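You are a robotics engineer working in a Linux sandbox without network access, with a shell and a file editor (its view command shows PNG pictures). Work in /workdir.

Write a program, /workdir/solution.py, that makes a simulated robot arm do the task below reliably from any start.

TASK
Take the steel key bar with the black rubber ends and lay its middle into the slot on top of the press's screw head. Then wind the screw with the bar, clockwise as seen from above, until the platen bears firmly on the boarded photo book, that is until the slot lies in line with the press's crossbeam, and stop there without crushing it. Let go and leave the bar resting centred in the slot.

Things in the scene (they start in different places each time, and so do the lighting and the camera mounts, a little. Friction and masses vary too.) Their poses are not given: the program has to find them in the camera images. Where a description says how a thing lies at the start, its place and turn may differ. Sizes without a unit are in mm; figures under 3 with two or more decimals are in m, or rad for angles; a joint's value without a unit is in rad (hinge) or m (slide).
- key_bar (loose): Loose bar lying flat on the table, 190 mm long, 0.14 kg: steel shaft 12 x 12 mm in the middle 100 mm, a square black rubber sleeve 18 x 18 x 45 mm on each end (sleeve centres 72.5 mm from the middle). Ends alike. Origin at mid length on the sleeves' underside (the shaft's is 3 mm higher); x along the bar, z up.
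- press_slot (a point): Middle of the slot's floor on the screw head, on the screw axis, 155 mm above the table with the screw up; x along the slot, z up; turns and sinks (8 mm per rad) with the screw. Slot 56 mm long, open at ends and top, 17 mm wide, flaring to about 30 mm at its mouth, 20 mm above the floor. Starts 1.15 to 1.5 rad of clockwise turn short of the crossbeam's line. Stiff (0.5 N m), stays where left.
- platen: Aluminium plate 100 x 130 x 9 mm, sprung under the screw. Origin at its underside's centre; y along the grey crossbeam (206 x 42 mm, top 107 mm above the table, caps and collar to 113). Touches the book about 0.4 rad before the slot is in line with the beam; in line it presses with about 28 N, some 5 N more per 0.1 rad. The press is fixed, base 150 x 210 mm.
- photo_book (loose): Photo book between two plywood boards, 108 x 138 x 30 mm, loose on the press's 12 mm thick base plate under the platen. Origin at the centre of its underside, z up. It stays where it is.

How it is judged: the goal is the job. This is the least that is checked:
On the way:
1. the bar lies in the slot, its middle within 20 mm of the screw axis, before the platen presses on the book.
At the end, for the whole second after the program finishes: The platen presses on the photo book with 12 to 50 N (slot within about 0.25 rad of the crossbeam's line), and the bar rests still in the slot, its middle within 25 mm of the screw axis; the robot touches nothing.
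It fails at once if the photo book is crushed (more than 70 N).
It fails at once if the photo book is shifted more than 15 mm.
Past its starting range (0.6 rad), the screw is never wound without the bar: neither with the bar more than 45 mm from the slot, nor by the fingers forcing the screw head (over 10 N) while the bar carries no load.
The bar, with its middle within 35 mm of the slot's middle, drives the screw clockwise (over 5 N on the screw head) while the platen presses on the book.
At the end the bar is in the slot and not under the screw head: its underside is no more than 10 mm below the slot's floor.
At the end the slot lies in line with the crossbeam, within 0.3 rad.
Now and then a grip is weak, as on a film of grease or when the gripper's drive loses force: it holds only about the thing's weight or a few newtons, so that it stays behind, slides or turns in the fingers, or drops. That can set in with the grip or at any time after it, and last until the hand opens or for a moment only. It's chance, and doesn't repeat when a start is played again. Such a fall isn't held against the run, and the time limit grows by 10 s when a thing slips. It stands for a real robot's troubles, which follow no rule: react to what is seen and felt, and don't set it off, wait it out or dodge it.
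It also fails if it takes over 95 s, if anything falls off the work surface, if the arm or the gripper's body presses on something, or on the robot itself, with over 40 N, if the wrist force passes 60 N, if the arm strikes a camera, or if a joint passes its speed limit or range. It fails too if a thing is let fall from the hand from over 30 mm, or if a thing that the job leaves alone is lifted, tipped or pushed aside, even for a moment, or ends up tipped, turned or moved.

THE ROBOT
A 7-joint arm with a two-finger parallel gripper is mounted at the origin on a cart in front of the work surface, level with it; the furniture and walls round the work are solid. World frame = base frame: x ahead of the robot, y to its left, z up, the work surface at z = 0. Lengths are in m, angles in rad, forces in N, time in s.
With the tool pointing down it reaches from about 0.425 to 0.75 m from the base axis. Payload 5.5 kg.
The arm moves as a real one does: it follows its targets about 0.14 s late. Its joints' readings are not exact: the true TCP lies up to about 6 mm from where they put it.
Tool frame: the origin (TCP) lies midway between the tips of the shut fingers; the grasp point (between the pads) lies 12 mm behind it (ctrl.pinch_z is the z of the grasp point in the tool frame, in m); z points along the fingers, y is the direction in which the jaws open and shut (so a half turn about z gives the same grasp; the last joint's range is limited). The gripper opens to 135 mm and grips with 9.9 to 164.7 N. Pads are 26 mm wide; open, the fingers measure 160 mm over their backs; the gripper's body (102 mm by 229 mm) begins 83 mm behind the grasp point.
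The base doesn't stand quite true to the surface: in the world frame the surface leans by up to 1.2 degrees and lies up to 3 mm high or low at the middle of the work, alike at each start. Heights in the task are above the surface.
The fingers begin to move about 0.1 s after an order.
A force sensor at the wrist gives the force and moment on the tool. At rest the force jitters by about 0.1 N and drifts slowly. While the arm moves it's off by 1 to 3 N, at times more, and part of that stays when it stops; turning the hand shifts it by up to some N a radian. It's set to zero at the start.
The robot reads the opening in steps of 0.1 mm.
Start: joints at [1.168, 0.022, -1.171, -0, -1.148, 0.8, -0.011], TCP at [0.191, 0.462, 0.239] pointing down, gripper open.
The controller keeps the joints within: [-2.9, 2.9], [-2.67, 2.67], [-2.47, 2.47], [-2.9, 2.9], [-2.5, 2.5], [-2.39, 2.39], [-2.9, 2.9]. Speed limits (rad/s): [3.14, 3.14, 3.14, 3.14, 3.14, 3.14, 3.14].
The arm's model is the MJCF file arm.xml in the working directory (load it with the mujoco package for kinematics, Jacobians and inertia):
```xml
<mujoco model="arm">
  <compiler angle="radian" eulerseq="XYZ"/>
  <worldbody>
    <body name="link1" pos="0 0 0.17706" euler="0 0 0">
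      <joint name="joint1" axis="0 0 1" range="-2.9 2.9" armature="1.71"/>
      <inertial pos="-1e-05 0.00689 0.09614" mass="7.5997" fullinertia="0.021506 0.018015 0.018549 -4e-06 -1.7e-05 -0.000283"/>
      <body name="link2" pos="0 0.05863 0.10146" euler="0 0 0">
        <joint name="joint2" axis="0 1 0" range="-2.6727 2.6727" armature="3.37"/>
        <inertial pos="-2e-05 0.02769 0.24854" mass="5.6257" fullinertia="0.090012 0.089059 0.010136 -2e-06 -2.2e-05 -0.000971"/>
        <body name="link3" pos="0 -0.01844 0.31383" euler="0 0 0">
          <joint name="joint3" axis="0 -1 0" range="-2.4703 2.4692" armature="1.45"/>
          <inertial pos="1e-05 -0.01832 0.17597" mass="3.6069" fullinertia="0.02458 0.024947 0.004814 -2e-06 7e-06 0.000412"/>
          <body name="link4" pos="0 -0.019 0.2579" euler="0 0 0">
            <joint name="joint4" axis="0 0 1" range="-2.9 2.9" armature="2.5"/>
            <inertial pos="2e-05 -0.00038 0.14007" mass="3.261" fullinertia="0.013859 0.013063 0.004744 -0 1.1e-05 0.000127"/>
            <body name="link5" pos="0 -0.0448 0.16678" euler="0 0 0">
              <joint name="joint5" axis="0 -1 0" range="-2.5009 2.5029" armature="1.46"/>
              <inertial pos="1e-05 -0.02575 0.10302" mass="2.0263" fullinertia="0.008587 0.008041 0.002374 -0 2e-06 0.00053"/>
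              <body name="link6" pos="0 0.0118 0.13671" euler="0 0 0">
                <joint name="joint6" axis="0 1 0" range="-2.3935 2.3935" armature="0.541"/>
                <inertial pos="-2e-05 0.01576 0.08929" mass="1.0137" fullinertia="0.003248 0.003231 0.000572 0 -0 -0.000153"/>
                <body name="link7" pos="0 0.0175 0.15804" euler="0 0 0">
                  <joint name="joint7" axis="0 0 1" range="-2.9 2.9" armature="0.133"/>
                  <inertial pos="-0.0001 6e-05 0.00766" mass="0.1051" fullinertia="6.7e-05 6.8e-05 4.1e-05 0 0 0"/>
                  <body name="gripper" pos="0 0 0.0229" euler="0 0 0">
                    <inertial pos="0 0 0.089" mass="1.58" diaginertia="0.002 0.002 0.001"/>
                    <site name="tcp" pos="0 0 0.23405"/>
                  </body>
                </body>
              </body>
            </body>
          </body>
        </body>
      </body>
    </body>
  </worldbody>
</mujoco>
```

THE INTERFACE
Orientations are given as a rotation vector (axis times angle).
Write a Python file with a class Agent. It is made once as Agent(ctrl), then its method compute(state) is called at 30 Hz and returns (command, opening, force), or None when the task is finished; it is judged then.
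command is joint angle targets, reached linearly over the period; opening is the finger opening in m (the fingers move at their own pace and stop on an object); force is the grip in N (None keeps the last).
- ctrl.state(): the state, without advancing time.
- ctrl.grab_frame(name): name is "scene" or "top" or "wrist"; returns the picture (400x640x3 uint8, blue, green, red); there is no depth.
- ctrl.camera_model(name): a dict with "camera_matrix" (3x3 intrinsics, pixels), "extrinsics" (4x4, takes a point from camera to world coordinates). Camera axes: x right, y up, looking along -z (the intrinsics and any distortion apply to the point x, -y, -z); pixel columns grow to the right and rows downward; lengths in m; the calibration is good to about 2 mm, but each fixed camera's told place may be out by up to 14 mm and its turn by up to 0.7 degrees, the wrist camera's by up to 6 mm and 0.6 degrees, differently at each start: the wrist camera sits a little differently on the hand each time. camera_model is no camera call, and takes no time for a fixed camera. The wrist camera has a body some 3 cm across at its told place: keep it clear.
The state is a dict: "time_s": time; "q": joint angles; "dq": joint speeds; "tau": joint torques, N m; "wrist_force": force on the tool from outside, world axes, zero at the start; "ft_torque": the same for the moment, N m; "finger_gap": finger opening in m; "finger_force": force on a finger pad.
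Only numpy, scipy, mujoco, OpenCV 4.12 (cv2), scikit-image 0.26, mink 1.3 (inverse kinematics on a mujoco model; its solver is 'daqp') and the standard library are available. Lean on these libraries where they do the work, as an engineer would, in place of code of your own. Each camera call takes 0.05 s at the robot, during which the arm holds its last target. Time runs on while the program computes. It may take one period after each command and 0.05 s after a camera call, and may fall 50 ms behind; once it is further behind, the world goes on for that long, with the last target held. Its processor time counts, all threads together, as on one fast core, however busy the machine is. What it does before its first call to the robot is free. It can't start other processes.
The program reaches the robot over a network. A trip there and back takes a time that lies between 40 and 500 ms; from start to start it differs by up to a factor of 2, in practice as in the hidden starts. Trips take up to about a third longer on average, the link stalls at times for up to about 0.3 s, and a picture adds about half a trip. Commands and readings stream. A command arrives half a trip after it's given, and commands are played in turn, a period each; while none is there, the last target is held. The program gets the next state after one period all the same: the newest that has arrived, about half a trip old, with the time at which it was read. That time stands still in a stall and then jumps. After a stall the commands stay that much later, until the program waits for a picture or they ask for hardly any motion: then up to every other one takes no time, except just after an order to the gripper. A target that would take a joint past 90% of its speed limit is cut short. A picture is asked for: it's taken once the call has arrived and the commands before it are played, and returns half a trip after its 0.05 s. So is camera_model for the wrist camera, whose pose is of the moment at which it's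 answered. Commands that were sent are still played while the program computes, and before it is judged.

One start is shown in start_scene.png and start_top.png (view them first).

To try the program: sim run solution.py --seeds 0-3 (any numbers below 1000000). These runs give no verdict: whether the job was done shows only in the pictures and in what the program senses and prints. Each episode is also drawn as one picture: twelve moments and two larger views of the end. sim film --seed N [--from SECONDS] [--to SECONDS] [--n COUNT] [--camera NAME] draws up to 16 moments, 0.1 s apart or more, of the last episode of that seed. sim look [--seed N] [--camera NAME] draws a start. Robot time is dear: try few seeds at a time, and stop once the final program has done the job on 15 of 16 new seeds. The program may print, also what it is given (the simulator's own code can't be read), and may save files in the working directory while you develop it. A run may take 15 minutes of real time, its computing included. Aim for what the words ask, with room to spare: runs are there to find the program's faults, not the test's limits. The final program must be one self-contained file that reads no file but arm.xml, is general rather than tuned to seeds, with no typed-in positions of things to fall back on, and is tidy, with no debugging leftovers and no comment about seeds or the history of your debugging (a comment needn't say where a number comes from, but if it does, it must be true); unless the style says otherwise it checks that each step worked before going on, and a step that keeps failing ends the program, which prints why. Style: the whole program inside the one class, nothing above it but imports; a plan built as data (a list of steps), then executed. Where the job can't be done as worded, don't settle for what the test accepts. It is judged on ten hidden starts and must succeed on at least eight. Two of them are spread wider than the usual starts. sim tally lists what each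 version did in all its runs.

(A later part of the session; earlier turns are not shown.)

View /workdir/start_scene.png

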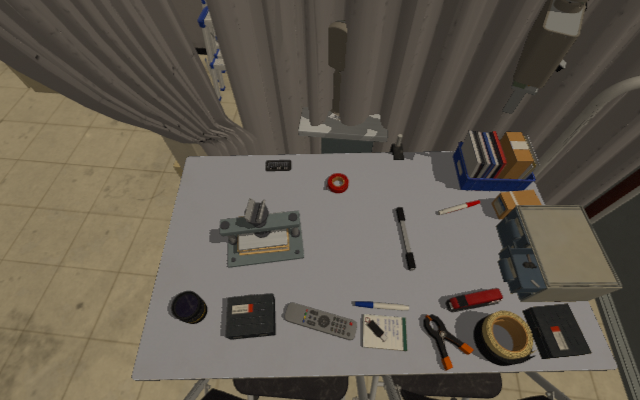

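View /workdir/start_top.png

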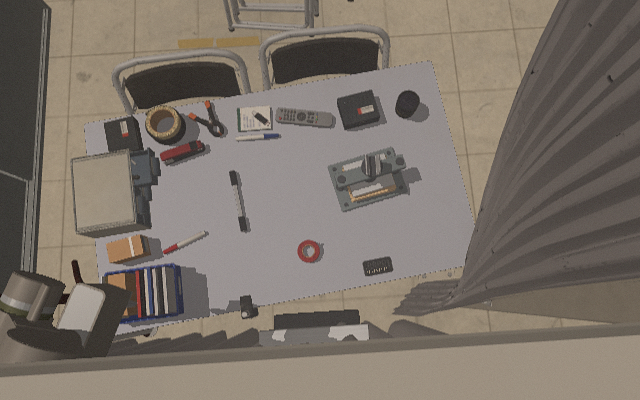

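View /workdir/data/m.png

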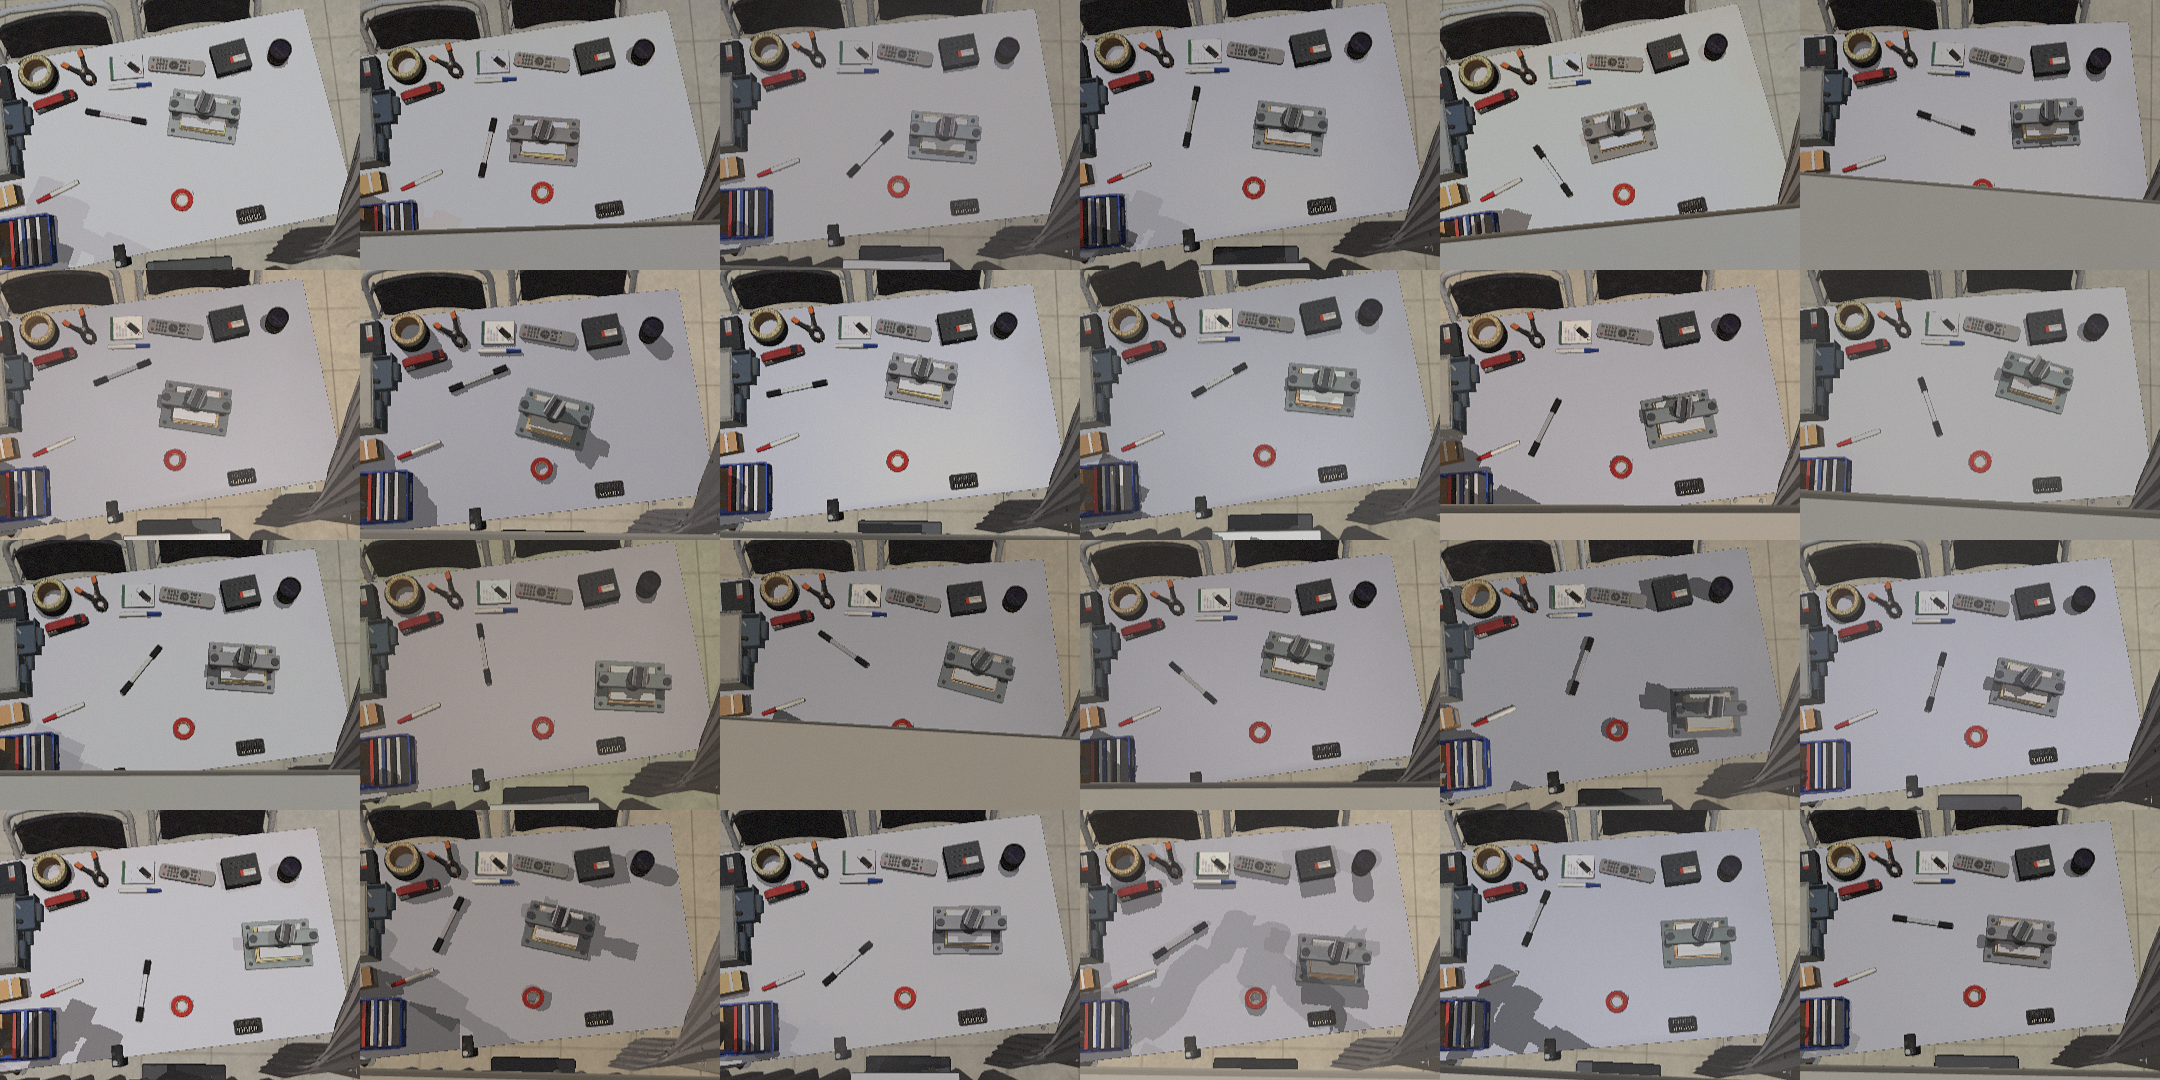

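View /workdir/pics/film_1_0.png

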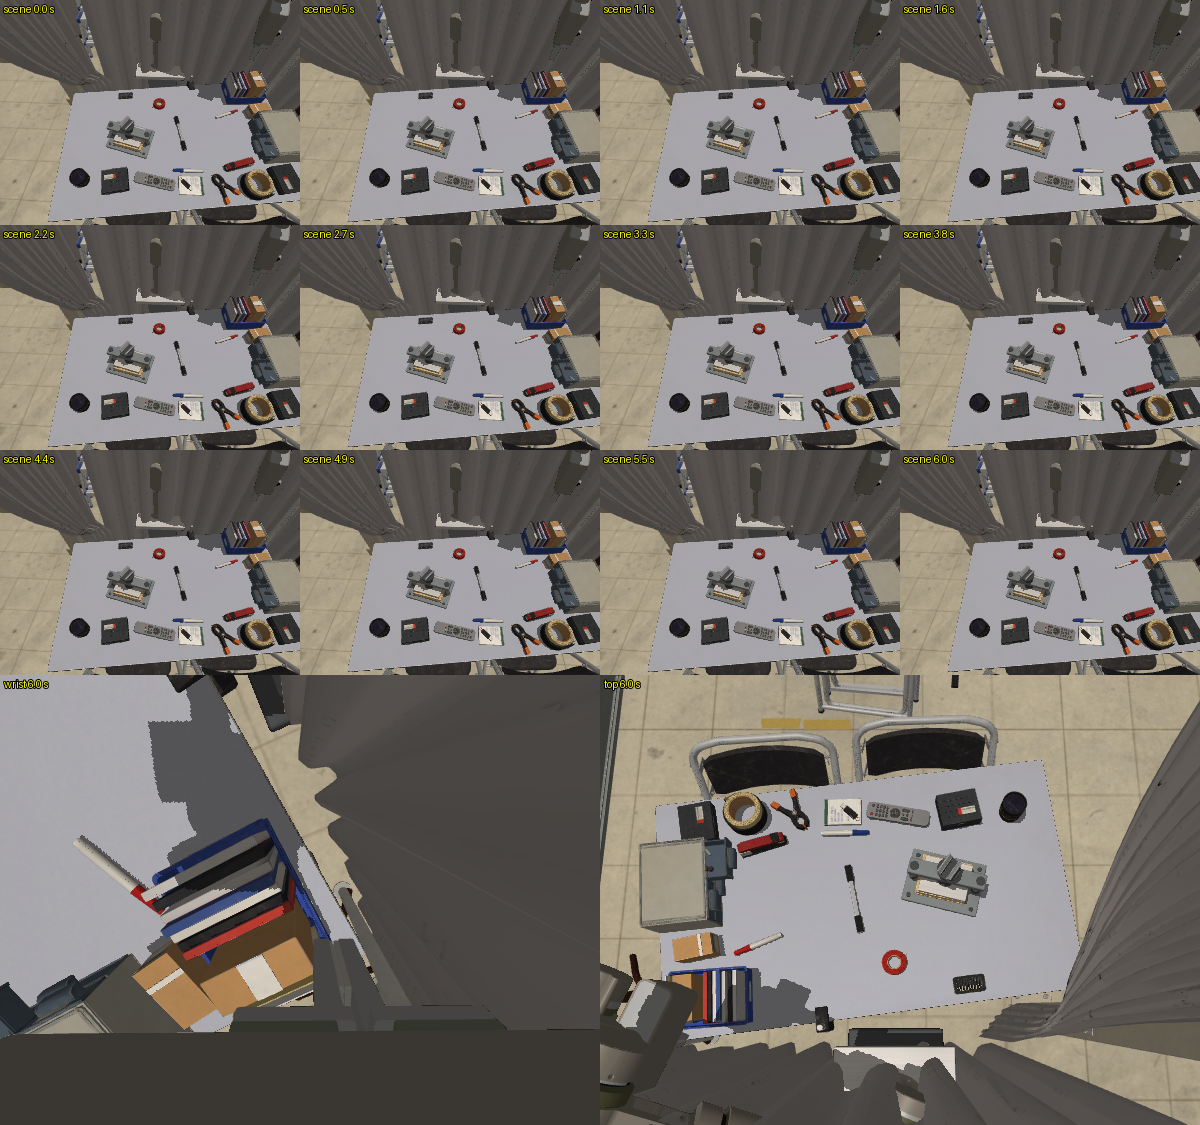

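```bash
cd /workdir; cat > dev/k.py <<'E'
import numpy as np, mujoco, pickle, cv2
np.set_printoptions(precision=4,suppress=True)
m=mujoco.MjModel.from_xml_path('arm.xml'); d=mujoco.MjData(m)
def fk(q):
    d.qpos[:]=q; mujoco.mj_kinematics(m,d); T=np.eye(4); T[:3,:3]=d.site_xmat[0].reshape(3,3); T[:3,3]=d.site_xpos[0]; return T
def back(cm,uv,z):
    K=cm['camera_matrix'];E=cm['extrinsics']; r=np.linalg.inv(K)@[uv[0],uv[1],1]; r=E[:3,:3]@(r*[1,-1,-1]); return E[:3,3]+r*(z-E[2,3])/r[2]
if __name__=='__main__':
    D=pickle.load(open('data/p0.pkl','rb')); T=fk(D['st']['q']); print(T); print(np.linalg.inv(T)@D['wrist'][1]['extrinsics'])
    cm=D['top'][1]
    print(back(cm,(372,168),.17),back(cm,(272,198),.01))
    for p in [(130+575,60+130)]: pass
    for uv in [(130+0,60+100),(130+185,60+140),(130+290,60+130),(130+260,60+165),(130+205,60+100),(130+80,60+80),(130+140,60+185),(110,190),(160,180)]: print(uv,back(cm,uv,0))
    cv2.imwrite('data/a.png',np.hstack([cv2.resize(D['top'][0][120:260,240:440],None,fx=4,fy=4,interpolation=cv2.INTER_CUBIC),cv2.resize(D['scene'][0][180:320,210:410],None,fx=4,fy=4,interpolation=cv2.INTER_CUBIC)]))
E
python dev/k.py; MUJOCO_GL=osmesa python -c "import mujoco; m=mujoco.MjModel.from_xml_path('arm.xml'); mujoco.Renderer(m)" 2>&1 | tail -1; python -c "import matplotlib"
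```

View /workdir/data/a.png

```text
[[-0.3818 -0.9242 -0.0006  0.1908]
 [-0.9242  0.3818 -0.0012  0.4618]
 [ 0.0013  0.0001 -1.      0.238 ]
 [ 0.      0.      0.      1.    ]]
[[ 0.001   0.954   0.2998  0.0963]
 [ 1.     -0.0008 -0.0008 -0.0184]
 [-0.0006  0.2998 -0.954  -0.1935]
 [ 0.      0.      0.      1.    ]]
[ 0.5994 -0.1564  0.17  ] [0.5499 0.1328 0.01  ]
(130, 160) [0.6768 0.5783 0.    ]
(315, 200) [0.5445 0.0012 0.    ]
(420, 190) [ 0.5735 -0.3251  0.    ]
(390, 225) [ 0.4648 -0.2274  0.    ]
(335, 160) [ 0.6721 -0.0627  0.    ]
(210, 140) [0.7405 0.3313 0.    ]
(270, 245) [0.4071 0.1382 0.    ]
(110, 190) [0.5812 0.6329 0.    ]
(160, 180) [0.6117 0.4811 0.    ]
AttributeError: 'NoneType' object has no attribute 'glGetError'
Traceback (most recent call last):
  File "<string>", line 1, in <module>
    import matplotlib
ModuleNotFoundError: No module named 'matplotlib'
```

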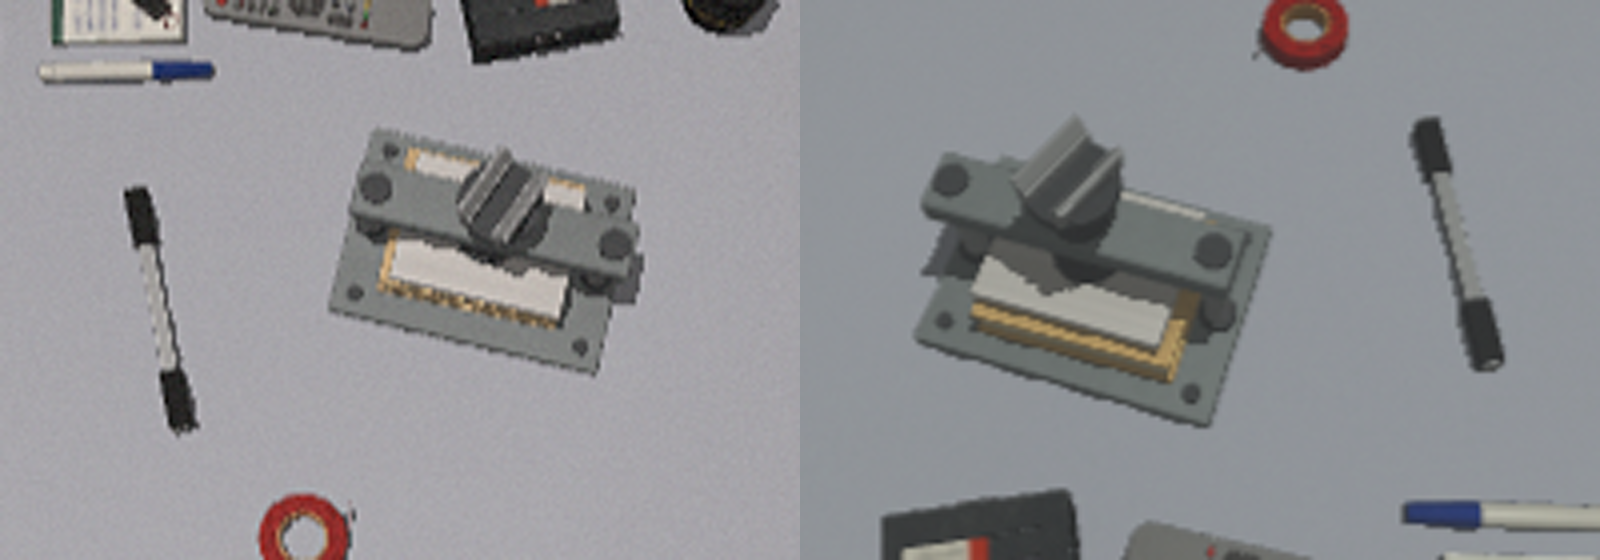

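```bash
cd /workdir; cat > dev/probe1.py <<'E'
import numpy as np, cv2, pickle, mujoco, mink
class Agent:
    def __init__(s, ctrl):
        s.c=ctrl; s.m=mujoco.MjModel.from_xml_path('arm.xml'); s.cfg=mink.Configuration(s.m)
        s.task=mink.FrameTask('tcp','site',1,0.3,lm_damping=1e-3); s.post=mink.PostureTask(s.m,[0,1e-3,1e-3,5e-2,1e-3,1e-3,0])
        s.st=ctrl.state(); s.q=np.array(s.st['q']); s.post.set_target(s.q); s.gap=.135; s.g=s.run(); s.log=[]
    def ik(s,p,yaw,q):
        c,n=np.cos(yaw),np.sin(yaw); R=np.array([[c,n,0],[n,-c,0],[0,0,-1.]])
        s.cfg.update(q); s.task.set_target(mink.SE3.from_rotation_and_translation(mink.SO3.from_matrix(R),np.array(p,float)))
        for i in range(5): s.cfg.integrate_inplace(mink.solve_ik(s.cfg,[s.task,s.post],1,'daqp',1e-6),1)
        return s.cfg.q.copy()
    def move(s,p,yaw,T):
        a=s.pose; b=np.r_[p,yaw]; n=int(T*30)
        for i in range(1,n+1):
            u=i/n; u=u*u*(3-2*u); x=a+(b-a)*u; s.q=s.ik(x[:3],x[3],s.q); yield
        s.pose=b
    def snap(s,tag):
        for i in range(12): yield
        im=s.c.grab_frame('wrist'); st=s.c.state(); cm=s.c.camera_model('wrist')
        print(tag,np.round(s.q,2),np.round(st['q']-s.q,4),st['time_s'],np.round(st['wrist_force'],2),np.round(st['ft_torque'],3))
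        s.log.append((tag,im,cm,s.c.state()))
    def run(s):
        s.pose=np.array([.191,.462,.239,np.pi+1.179])
        yield from s.move([.3,.4,.33],np.pi+1,1)
        yield from s.move([.62,.13,.2],np.pi,2); yield from s.snap('bar')
        yield from s.move([.62,.13,.08],np.pi,1); yield from s.snap('barlow')
        for g in (.06,.02,0):
            s.gap=g
            for i in range(12): yield
            yield from s.snap('g%g'%g)
        s.gap=.135
        yield from s.move([.62,.13,.3],np.pi,1.2)
        yield from s.move([.66,-.14,.3],np.pi,1.2); yield from s.snap('p1')
        yield from s.move([.67,-.16,.21],np.pi-.4,1.2); yield from s.snap('p2')
        yield from s.move([.6,-.21,.21],np.pi/2,1.5); yield from s.snap('p3')
        yield from s.move([.6,-.09,.21],np.pi/2,1.5); yield from s.snap('p4')
        yield from s.move([.5,-.14,.21],np.pi,1.5); yield from s.snap('p5')
        pickle.dump(s.log,open('data/p1.pkl','wb'))
    def compute(s,st):
        s.st=st
        try: next(s.g)
        except StopIteration: return None
        return s.q,s.gap,20
E
sim run dev/probe1.py --seeds 0; python - <<'E'
import pickle,cv2,numpy as np,sys
sys.path.insert(0,'dev'); from k import *
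L=pickle.load(open('data/p1.pkl','rb'))
for l in L: print(l[0],(np.linalg.inv(fk(l[3]['q']))@l[2]['extrinsics'])[:3].ravel(), l[3]['finger_gap'])
ims=[l[1] for l in L]+[L[0][1]*0]*2
cv2.imwrite('data/a.png',np.vstack([np.hstack(ims[i:i+3]) for i in range(0,12,3)]))
E
```

View /workdir/data/a.png

```text
seed 0: ran (31.62 s)
  peaks (forces smoothed over 0.04 s; joint_speed as a share of its limit): {'wrist_N': 1.7, 'joint_speed': 0.53}
  printed:
    bar [ 0.2   0.39 -0.88  0.   -0.94  0.93  0.2 ] [ 0.0001 -0.0001 -0.      0.0001 -0.     -0.0001 -0.    ] 3.9583 [ 0.55 -0.56 -0.12] [-0.011  0.002  0.013]
    barlow [ 0.2   0.4  -1.1   0.   -0.93  0.71  0.2 ] [-0.     -0.0001  0.0001  0.0001 -0.      0.     -0.    ] 6.6167 [ 0.85 -0.55 -0.  ] [-0.016 -0.004  0.011]
    g0.06 [ 0.2   0.4  -1.1   0.   -0.93  0.71  0.2 ] [-0.     -0.      0.      0.0001 -0.      0.     -0.    ] 8.7333 [ 0.95 -0.61  0.03] [-0.027 -0.023  0.007]
    g0.02 [ 0.2   0.4  -1.1   0.   -0.93  0.71  0.2 ] [-0.      0.      0.      0.0001 -0.      0.     -0.    ] 10.8583 [ 0.9  -0.66  0.08] [-0.027 -0.008  0.005]
    g0 [ 0.2   0.4  -1.1   0.   -0.93  0.71  0.2 ] [-0.      0.      0.      0.0001  0.      0.      0.    ] 12.9333 [ 0.82 -0.54  0.04] [ 0.001 -0.012  0.017]
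    p1 [-0.22  0.57 -0.49  0.   -0.74  1.33 -0.22] [ 0.0006 -0.     -0.      0.0001 -0.0001 -0.      0.    ] 17.0667 [ 0.85 -0.68 -0.12] [0.005 0.001 0.024]
    p2 [-0.24  0.56 -0.66  0.   -0.82  1.1   0.16] [ 0.      0.      0.0001  0.0001  0.0001  0.0001 -0.    ] 19.925 [ 0.93 -0.99  0.22] [ 0.    -0.005  0.011]
    p3 [-0.35  0.4  -0.85  0.   -0.94  0.96  1.23] [ 0.     -0.     -0.      0.0001  0.     -0.      0.    ] 23.1833 [ 0.06 -1.83 -0.01] [-0.011  0.003  0.013]
    p4 [-0.16  0.31 -0.94  0.   -0.99  0.9   1.41] [-0.0002  0.     -0.      0.0001  0.     -0.      0.    ] 26.3583 [ 0.05 -2.14  0.22] [-0.024 -0.002  0.005]
    p5 [-0.28  0.07 -1.19  0.   -1.12  0.77 -0.28] [ 0.0002  0.      0.      0.0001  0.     -0.      0.0002] 29.575 [ 0.73 -0.59 -0.1 ] [-0.018  0.014 -0.001]
seed 0 drawn, picture: /workdir/pics/film_2_0.png
1 run
bar [ 0.001   0.954   0.2998  0.0963  1.     -0.0008 -0.0008 -0.0184 -0.0006
  0.2998 -0.954  -0.1935] 0.134937
barlow [ 0.001   0.954   0.2998  0.0963  1.     -0.0007 -0.0008 -0.0184 -0.0006
  0.2998 -0.954  -0.1935] 0.134937
g0.06 [ 0.001   0.954   0.2998  0.0963  1.     -0.0007 -0.0008 -0.0184 -0.0006
  0.2998 -0.954  -0.1935] 0.06006600000000001
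g0.02 [ 0.001   0.954   0.2998  0.0963  1.     -0.0007 -0.0008 -0.0184 -0.0006
  0.2998 -0.954  -0.1935] 0.020022
g0 [ 0.001   0.954   0.2998  0.0963  1.     -0.0008 -0.0008 -0.0184 -0.0006
  0.2998 -0.954  -0.1935] 0.00042300000000000004
p1 [ 0.001   0.954   0.2998  0.0963  1.     -0.0007 -0.0008 -0.0184 -0.0006
  0.2998 -0.954  -0.1935] 0.134937
p2 [ 0.001   0.954   0.2998  0.0963  1.     -0.0007 -0.0008 -0.0184 -0.0006
  0.2998 -0.954  -0.1935] 0.134937
p3 [ 0.001   0.954   0.2998  0.0963  1.     -0.0007 -0.0008 -0.0184 -0.0006
  0.2998 -0.954  -0.1935] 0.134937
p4 [ 0.001   0.954   0.2998  0.0963  1.     -0.0007 -0.0008 -0.0184 -0.0006
  0.2998 -0.954  -0.1935] 0.134937
p5 [ 0.001   0.954   0.2998  0.0963  1.     -0.0007 -0.0008 -0.0184 -0.0006
  0.2998 -0.954  -0.1935] 0.134937
```

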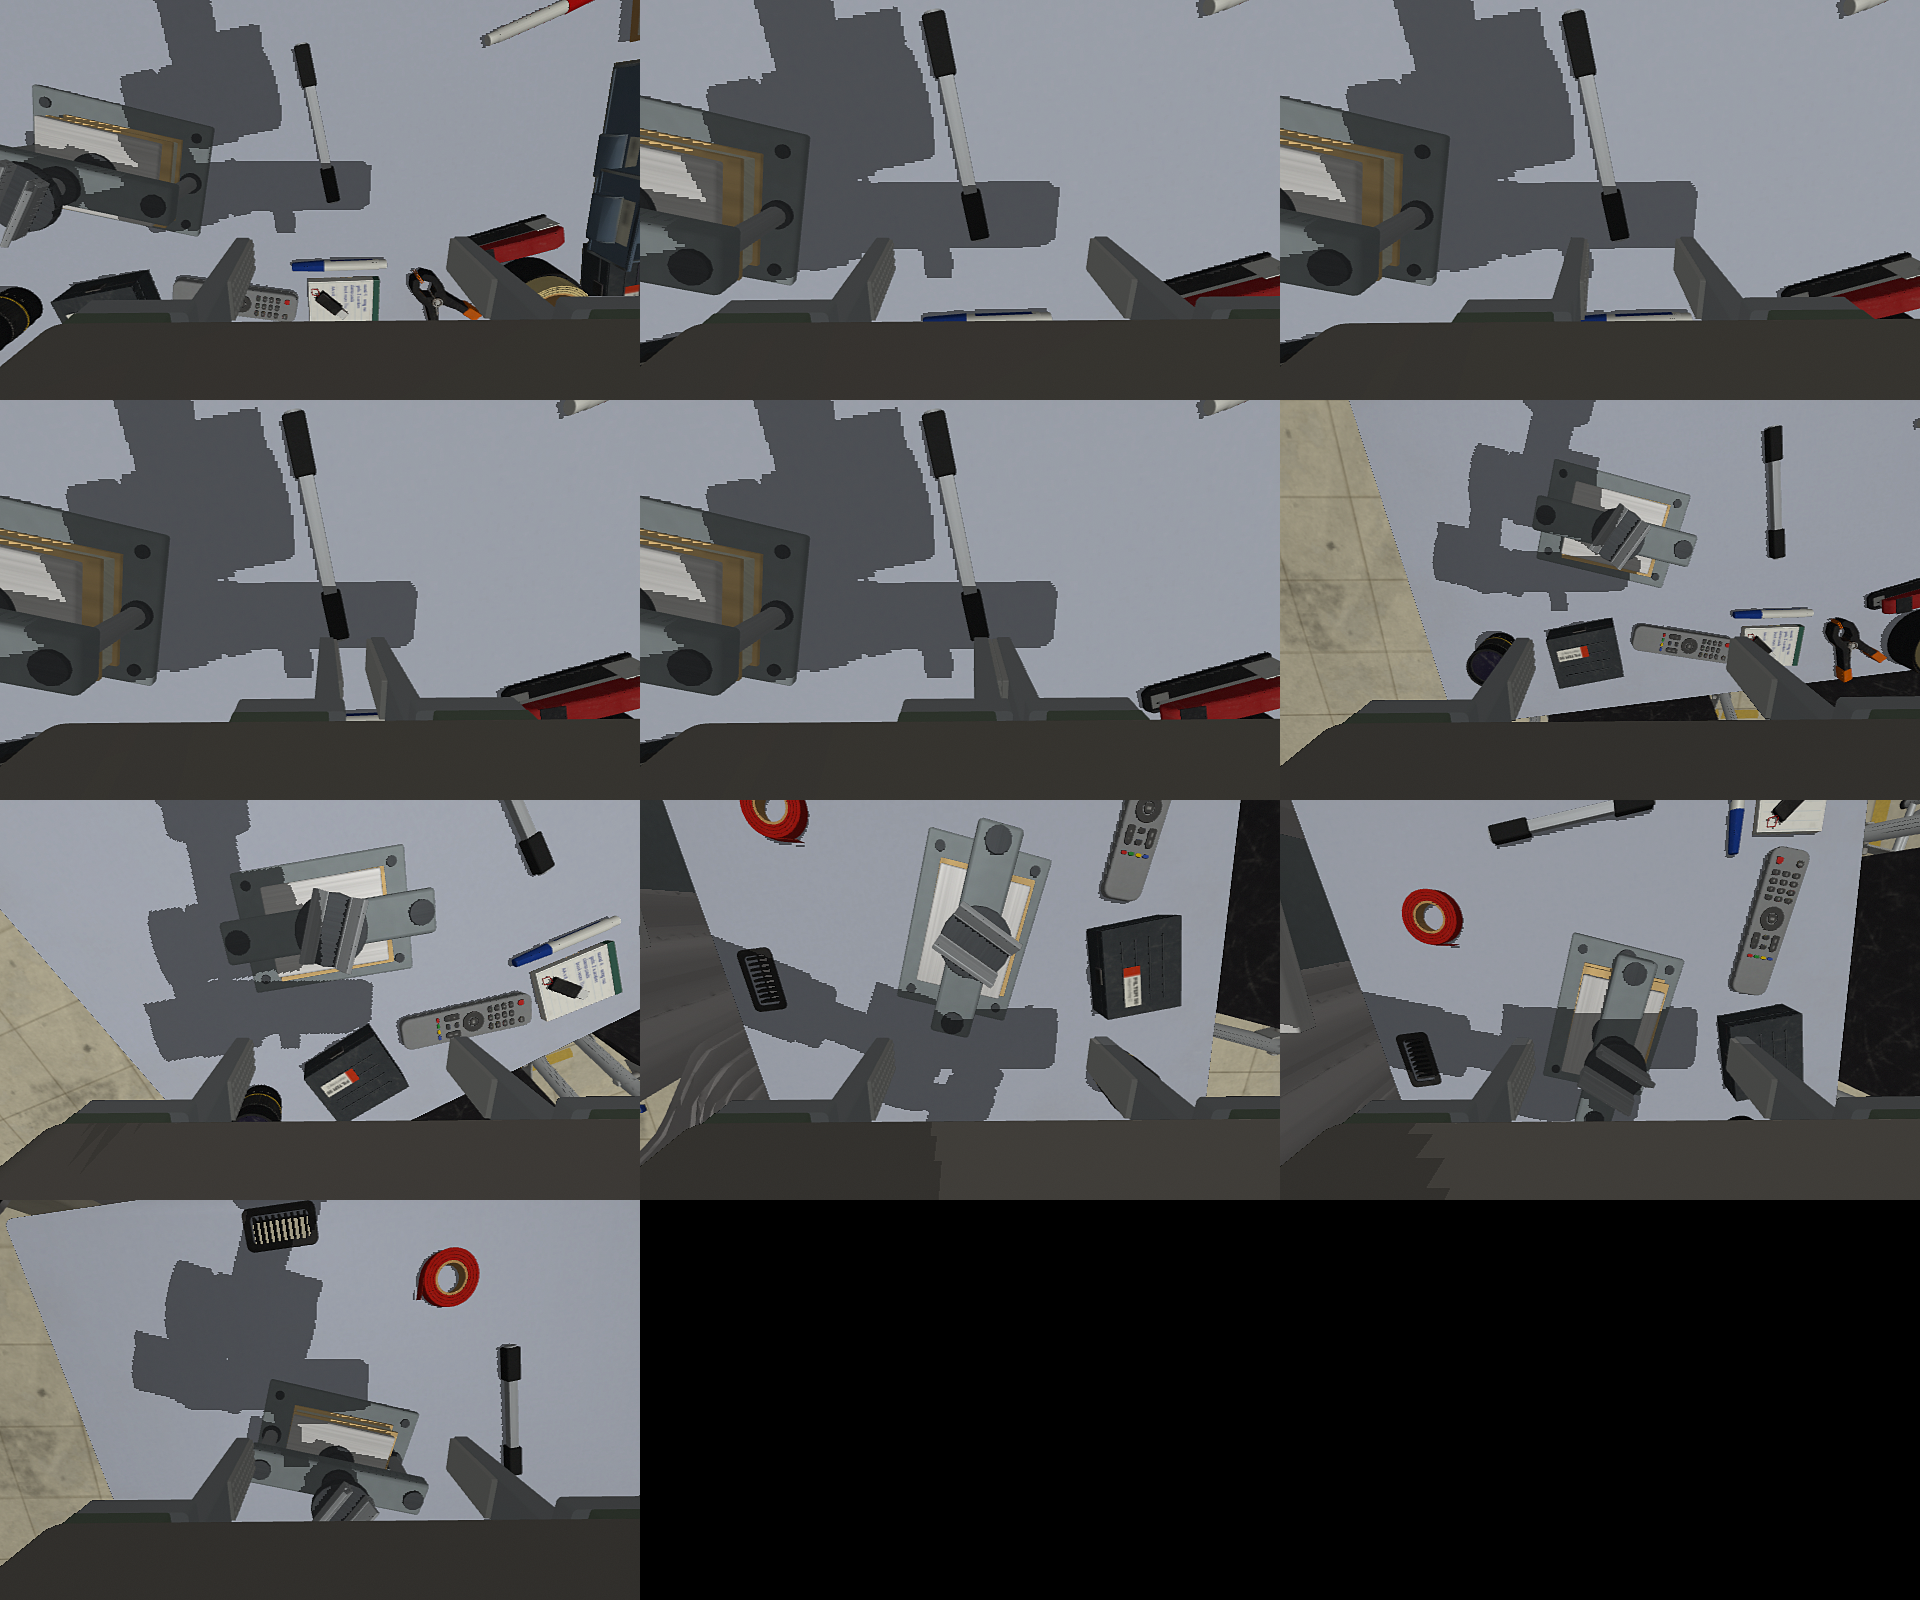

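```bash
cd /workdir; python - <<'E'
import pickle,cv2,numpy as np,sys
L=pickle.load(open('data/p1.pkl','rb'))
def z(i,x,y,w,h,f): return cv2.resize(cv2.convertScaleAbs(L[i][1][y:y+h,x:x+w],alpha=1.5),None,fx=f,fy=f,interpolation=cv2.INTER_NEAREST)
cv2.imwrite('data/a.png',np.vstack([np.hstack([z(6,210,30,240,200,4),z(7,220,10,240,200,4)]),np.hstack([z(0,0,140,120,120,8),z(9,280,230,120,120,8)])]))
cv2.imwrite('data/b.png',np.vstack([z(1,170,220,380,110,5),z(2,170,220,380,110,5),z(4,170,220,380,110,5)]))
E
```

View /workdir/data/a.png

View /workdir/data/b.png

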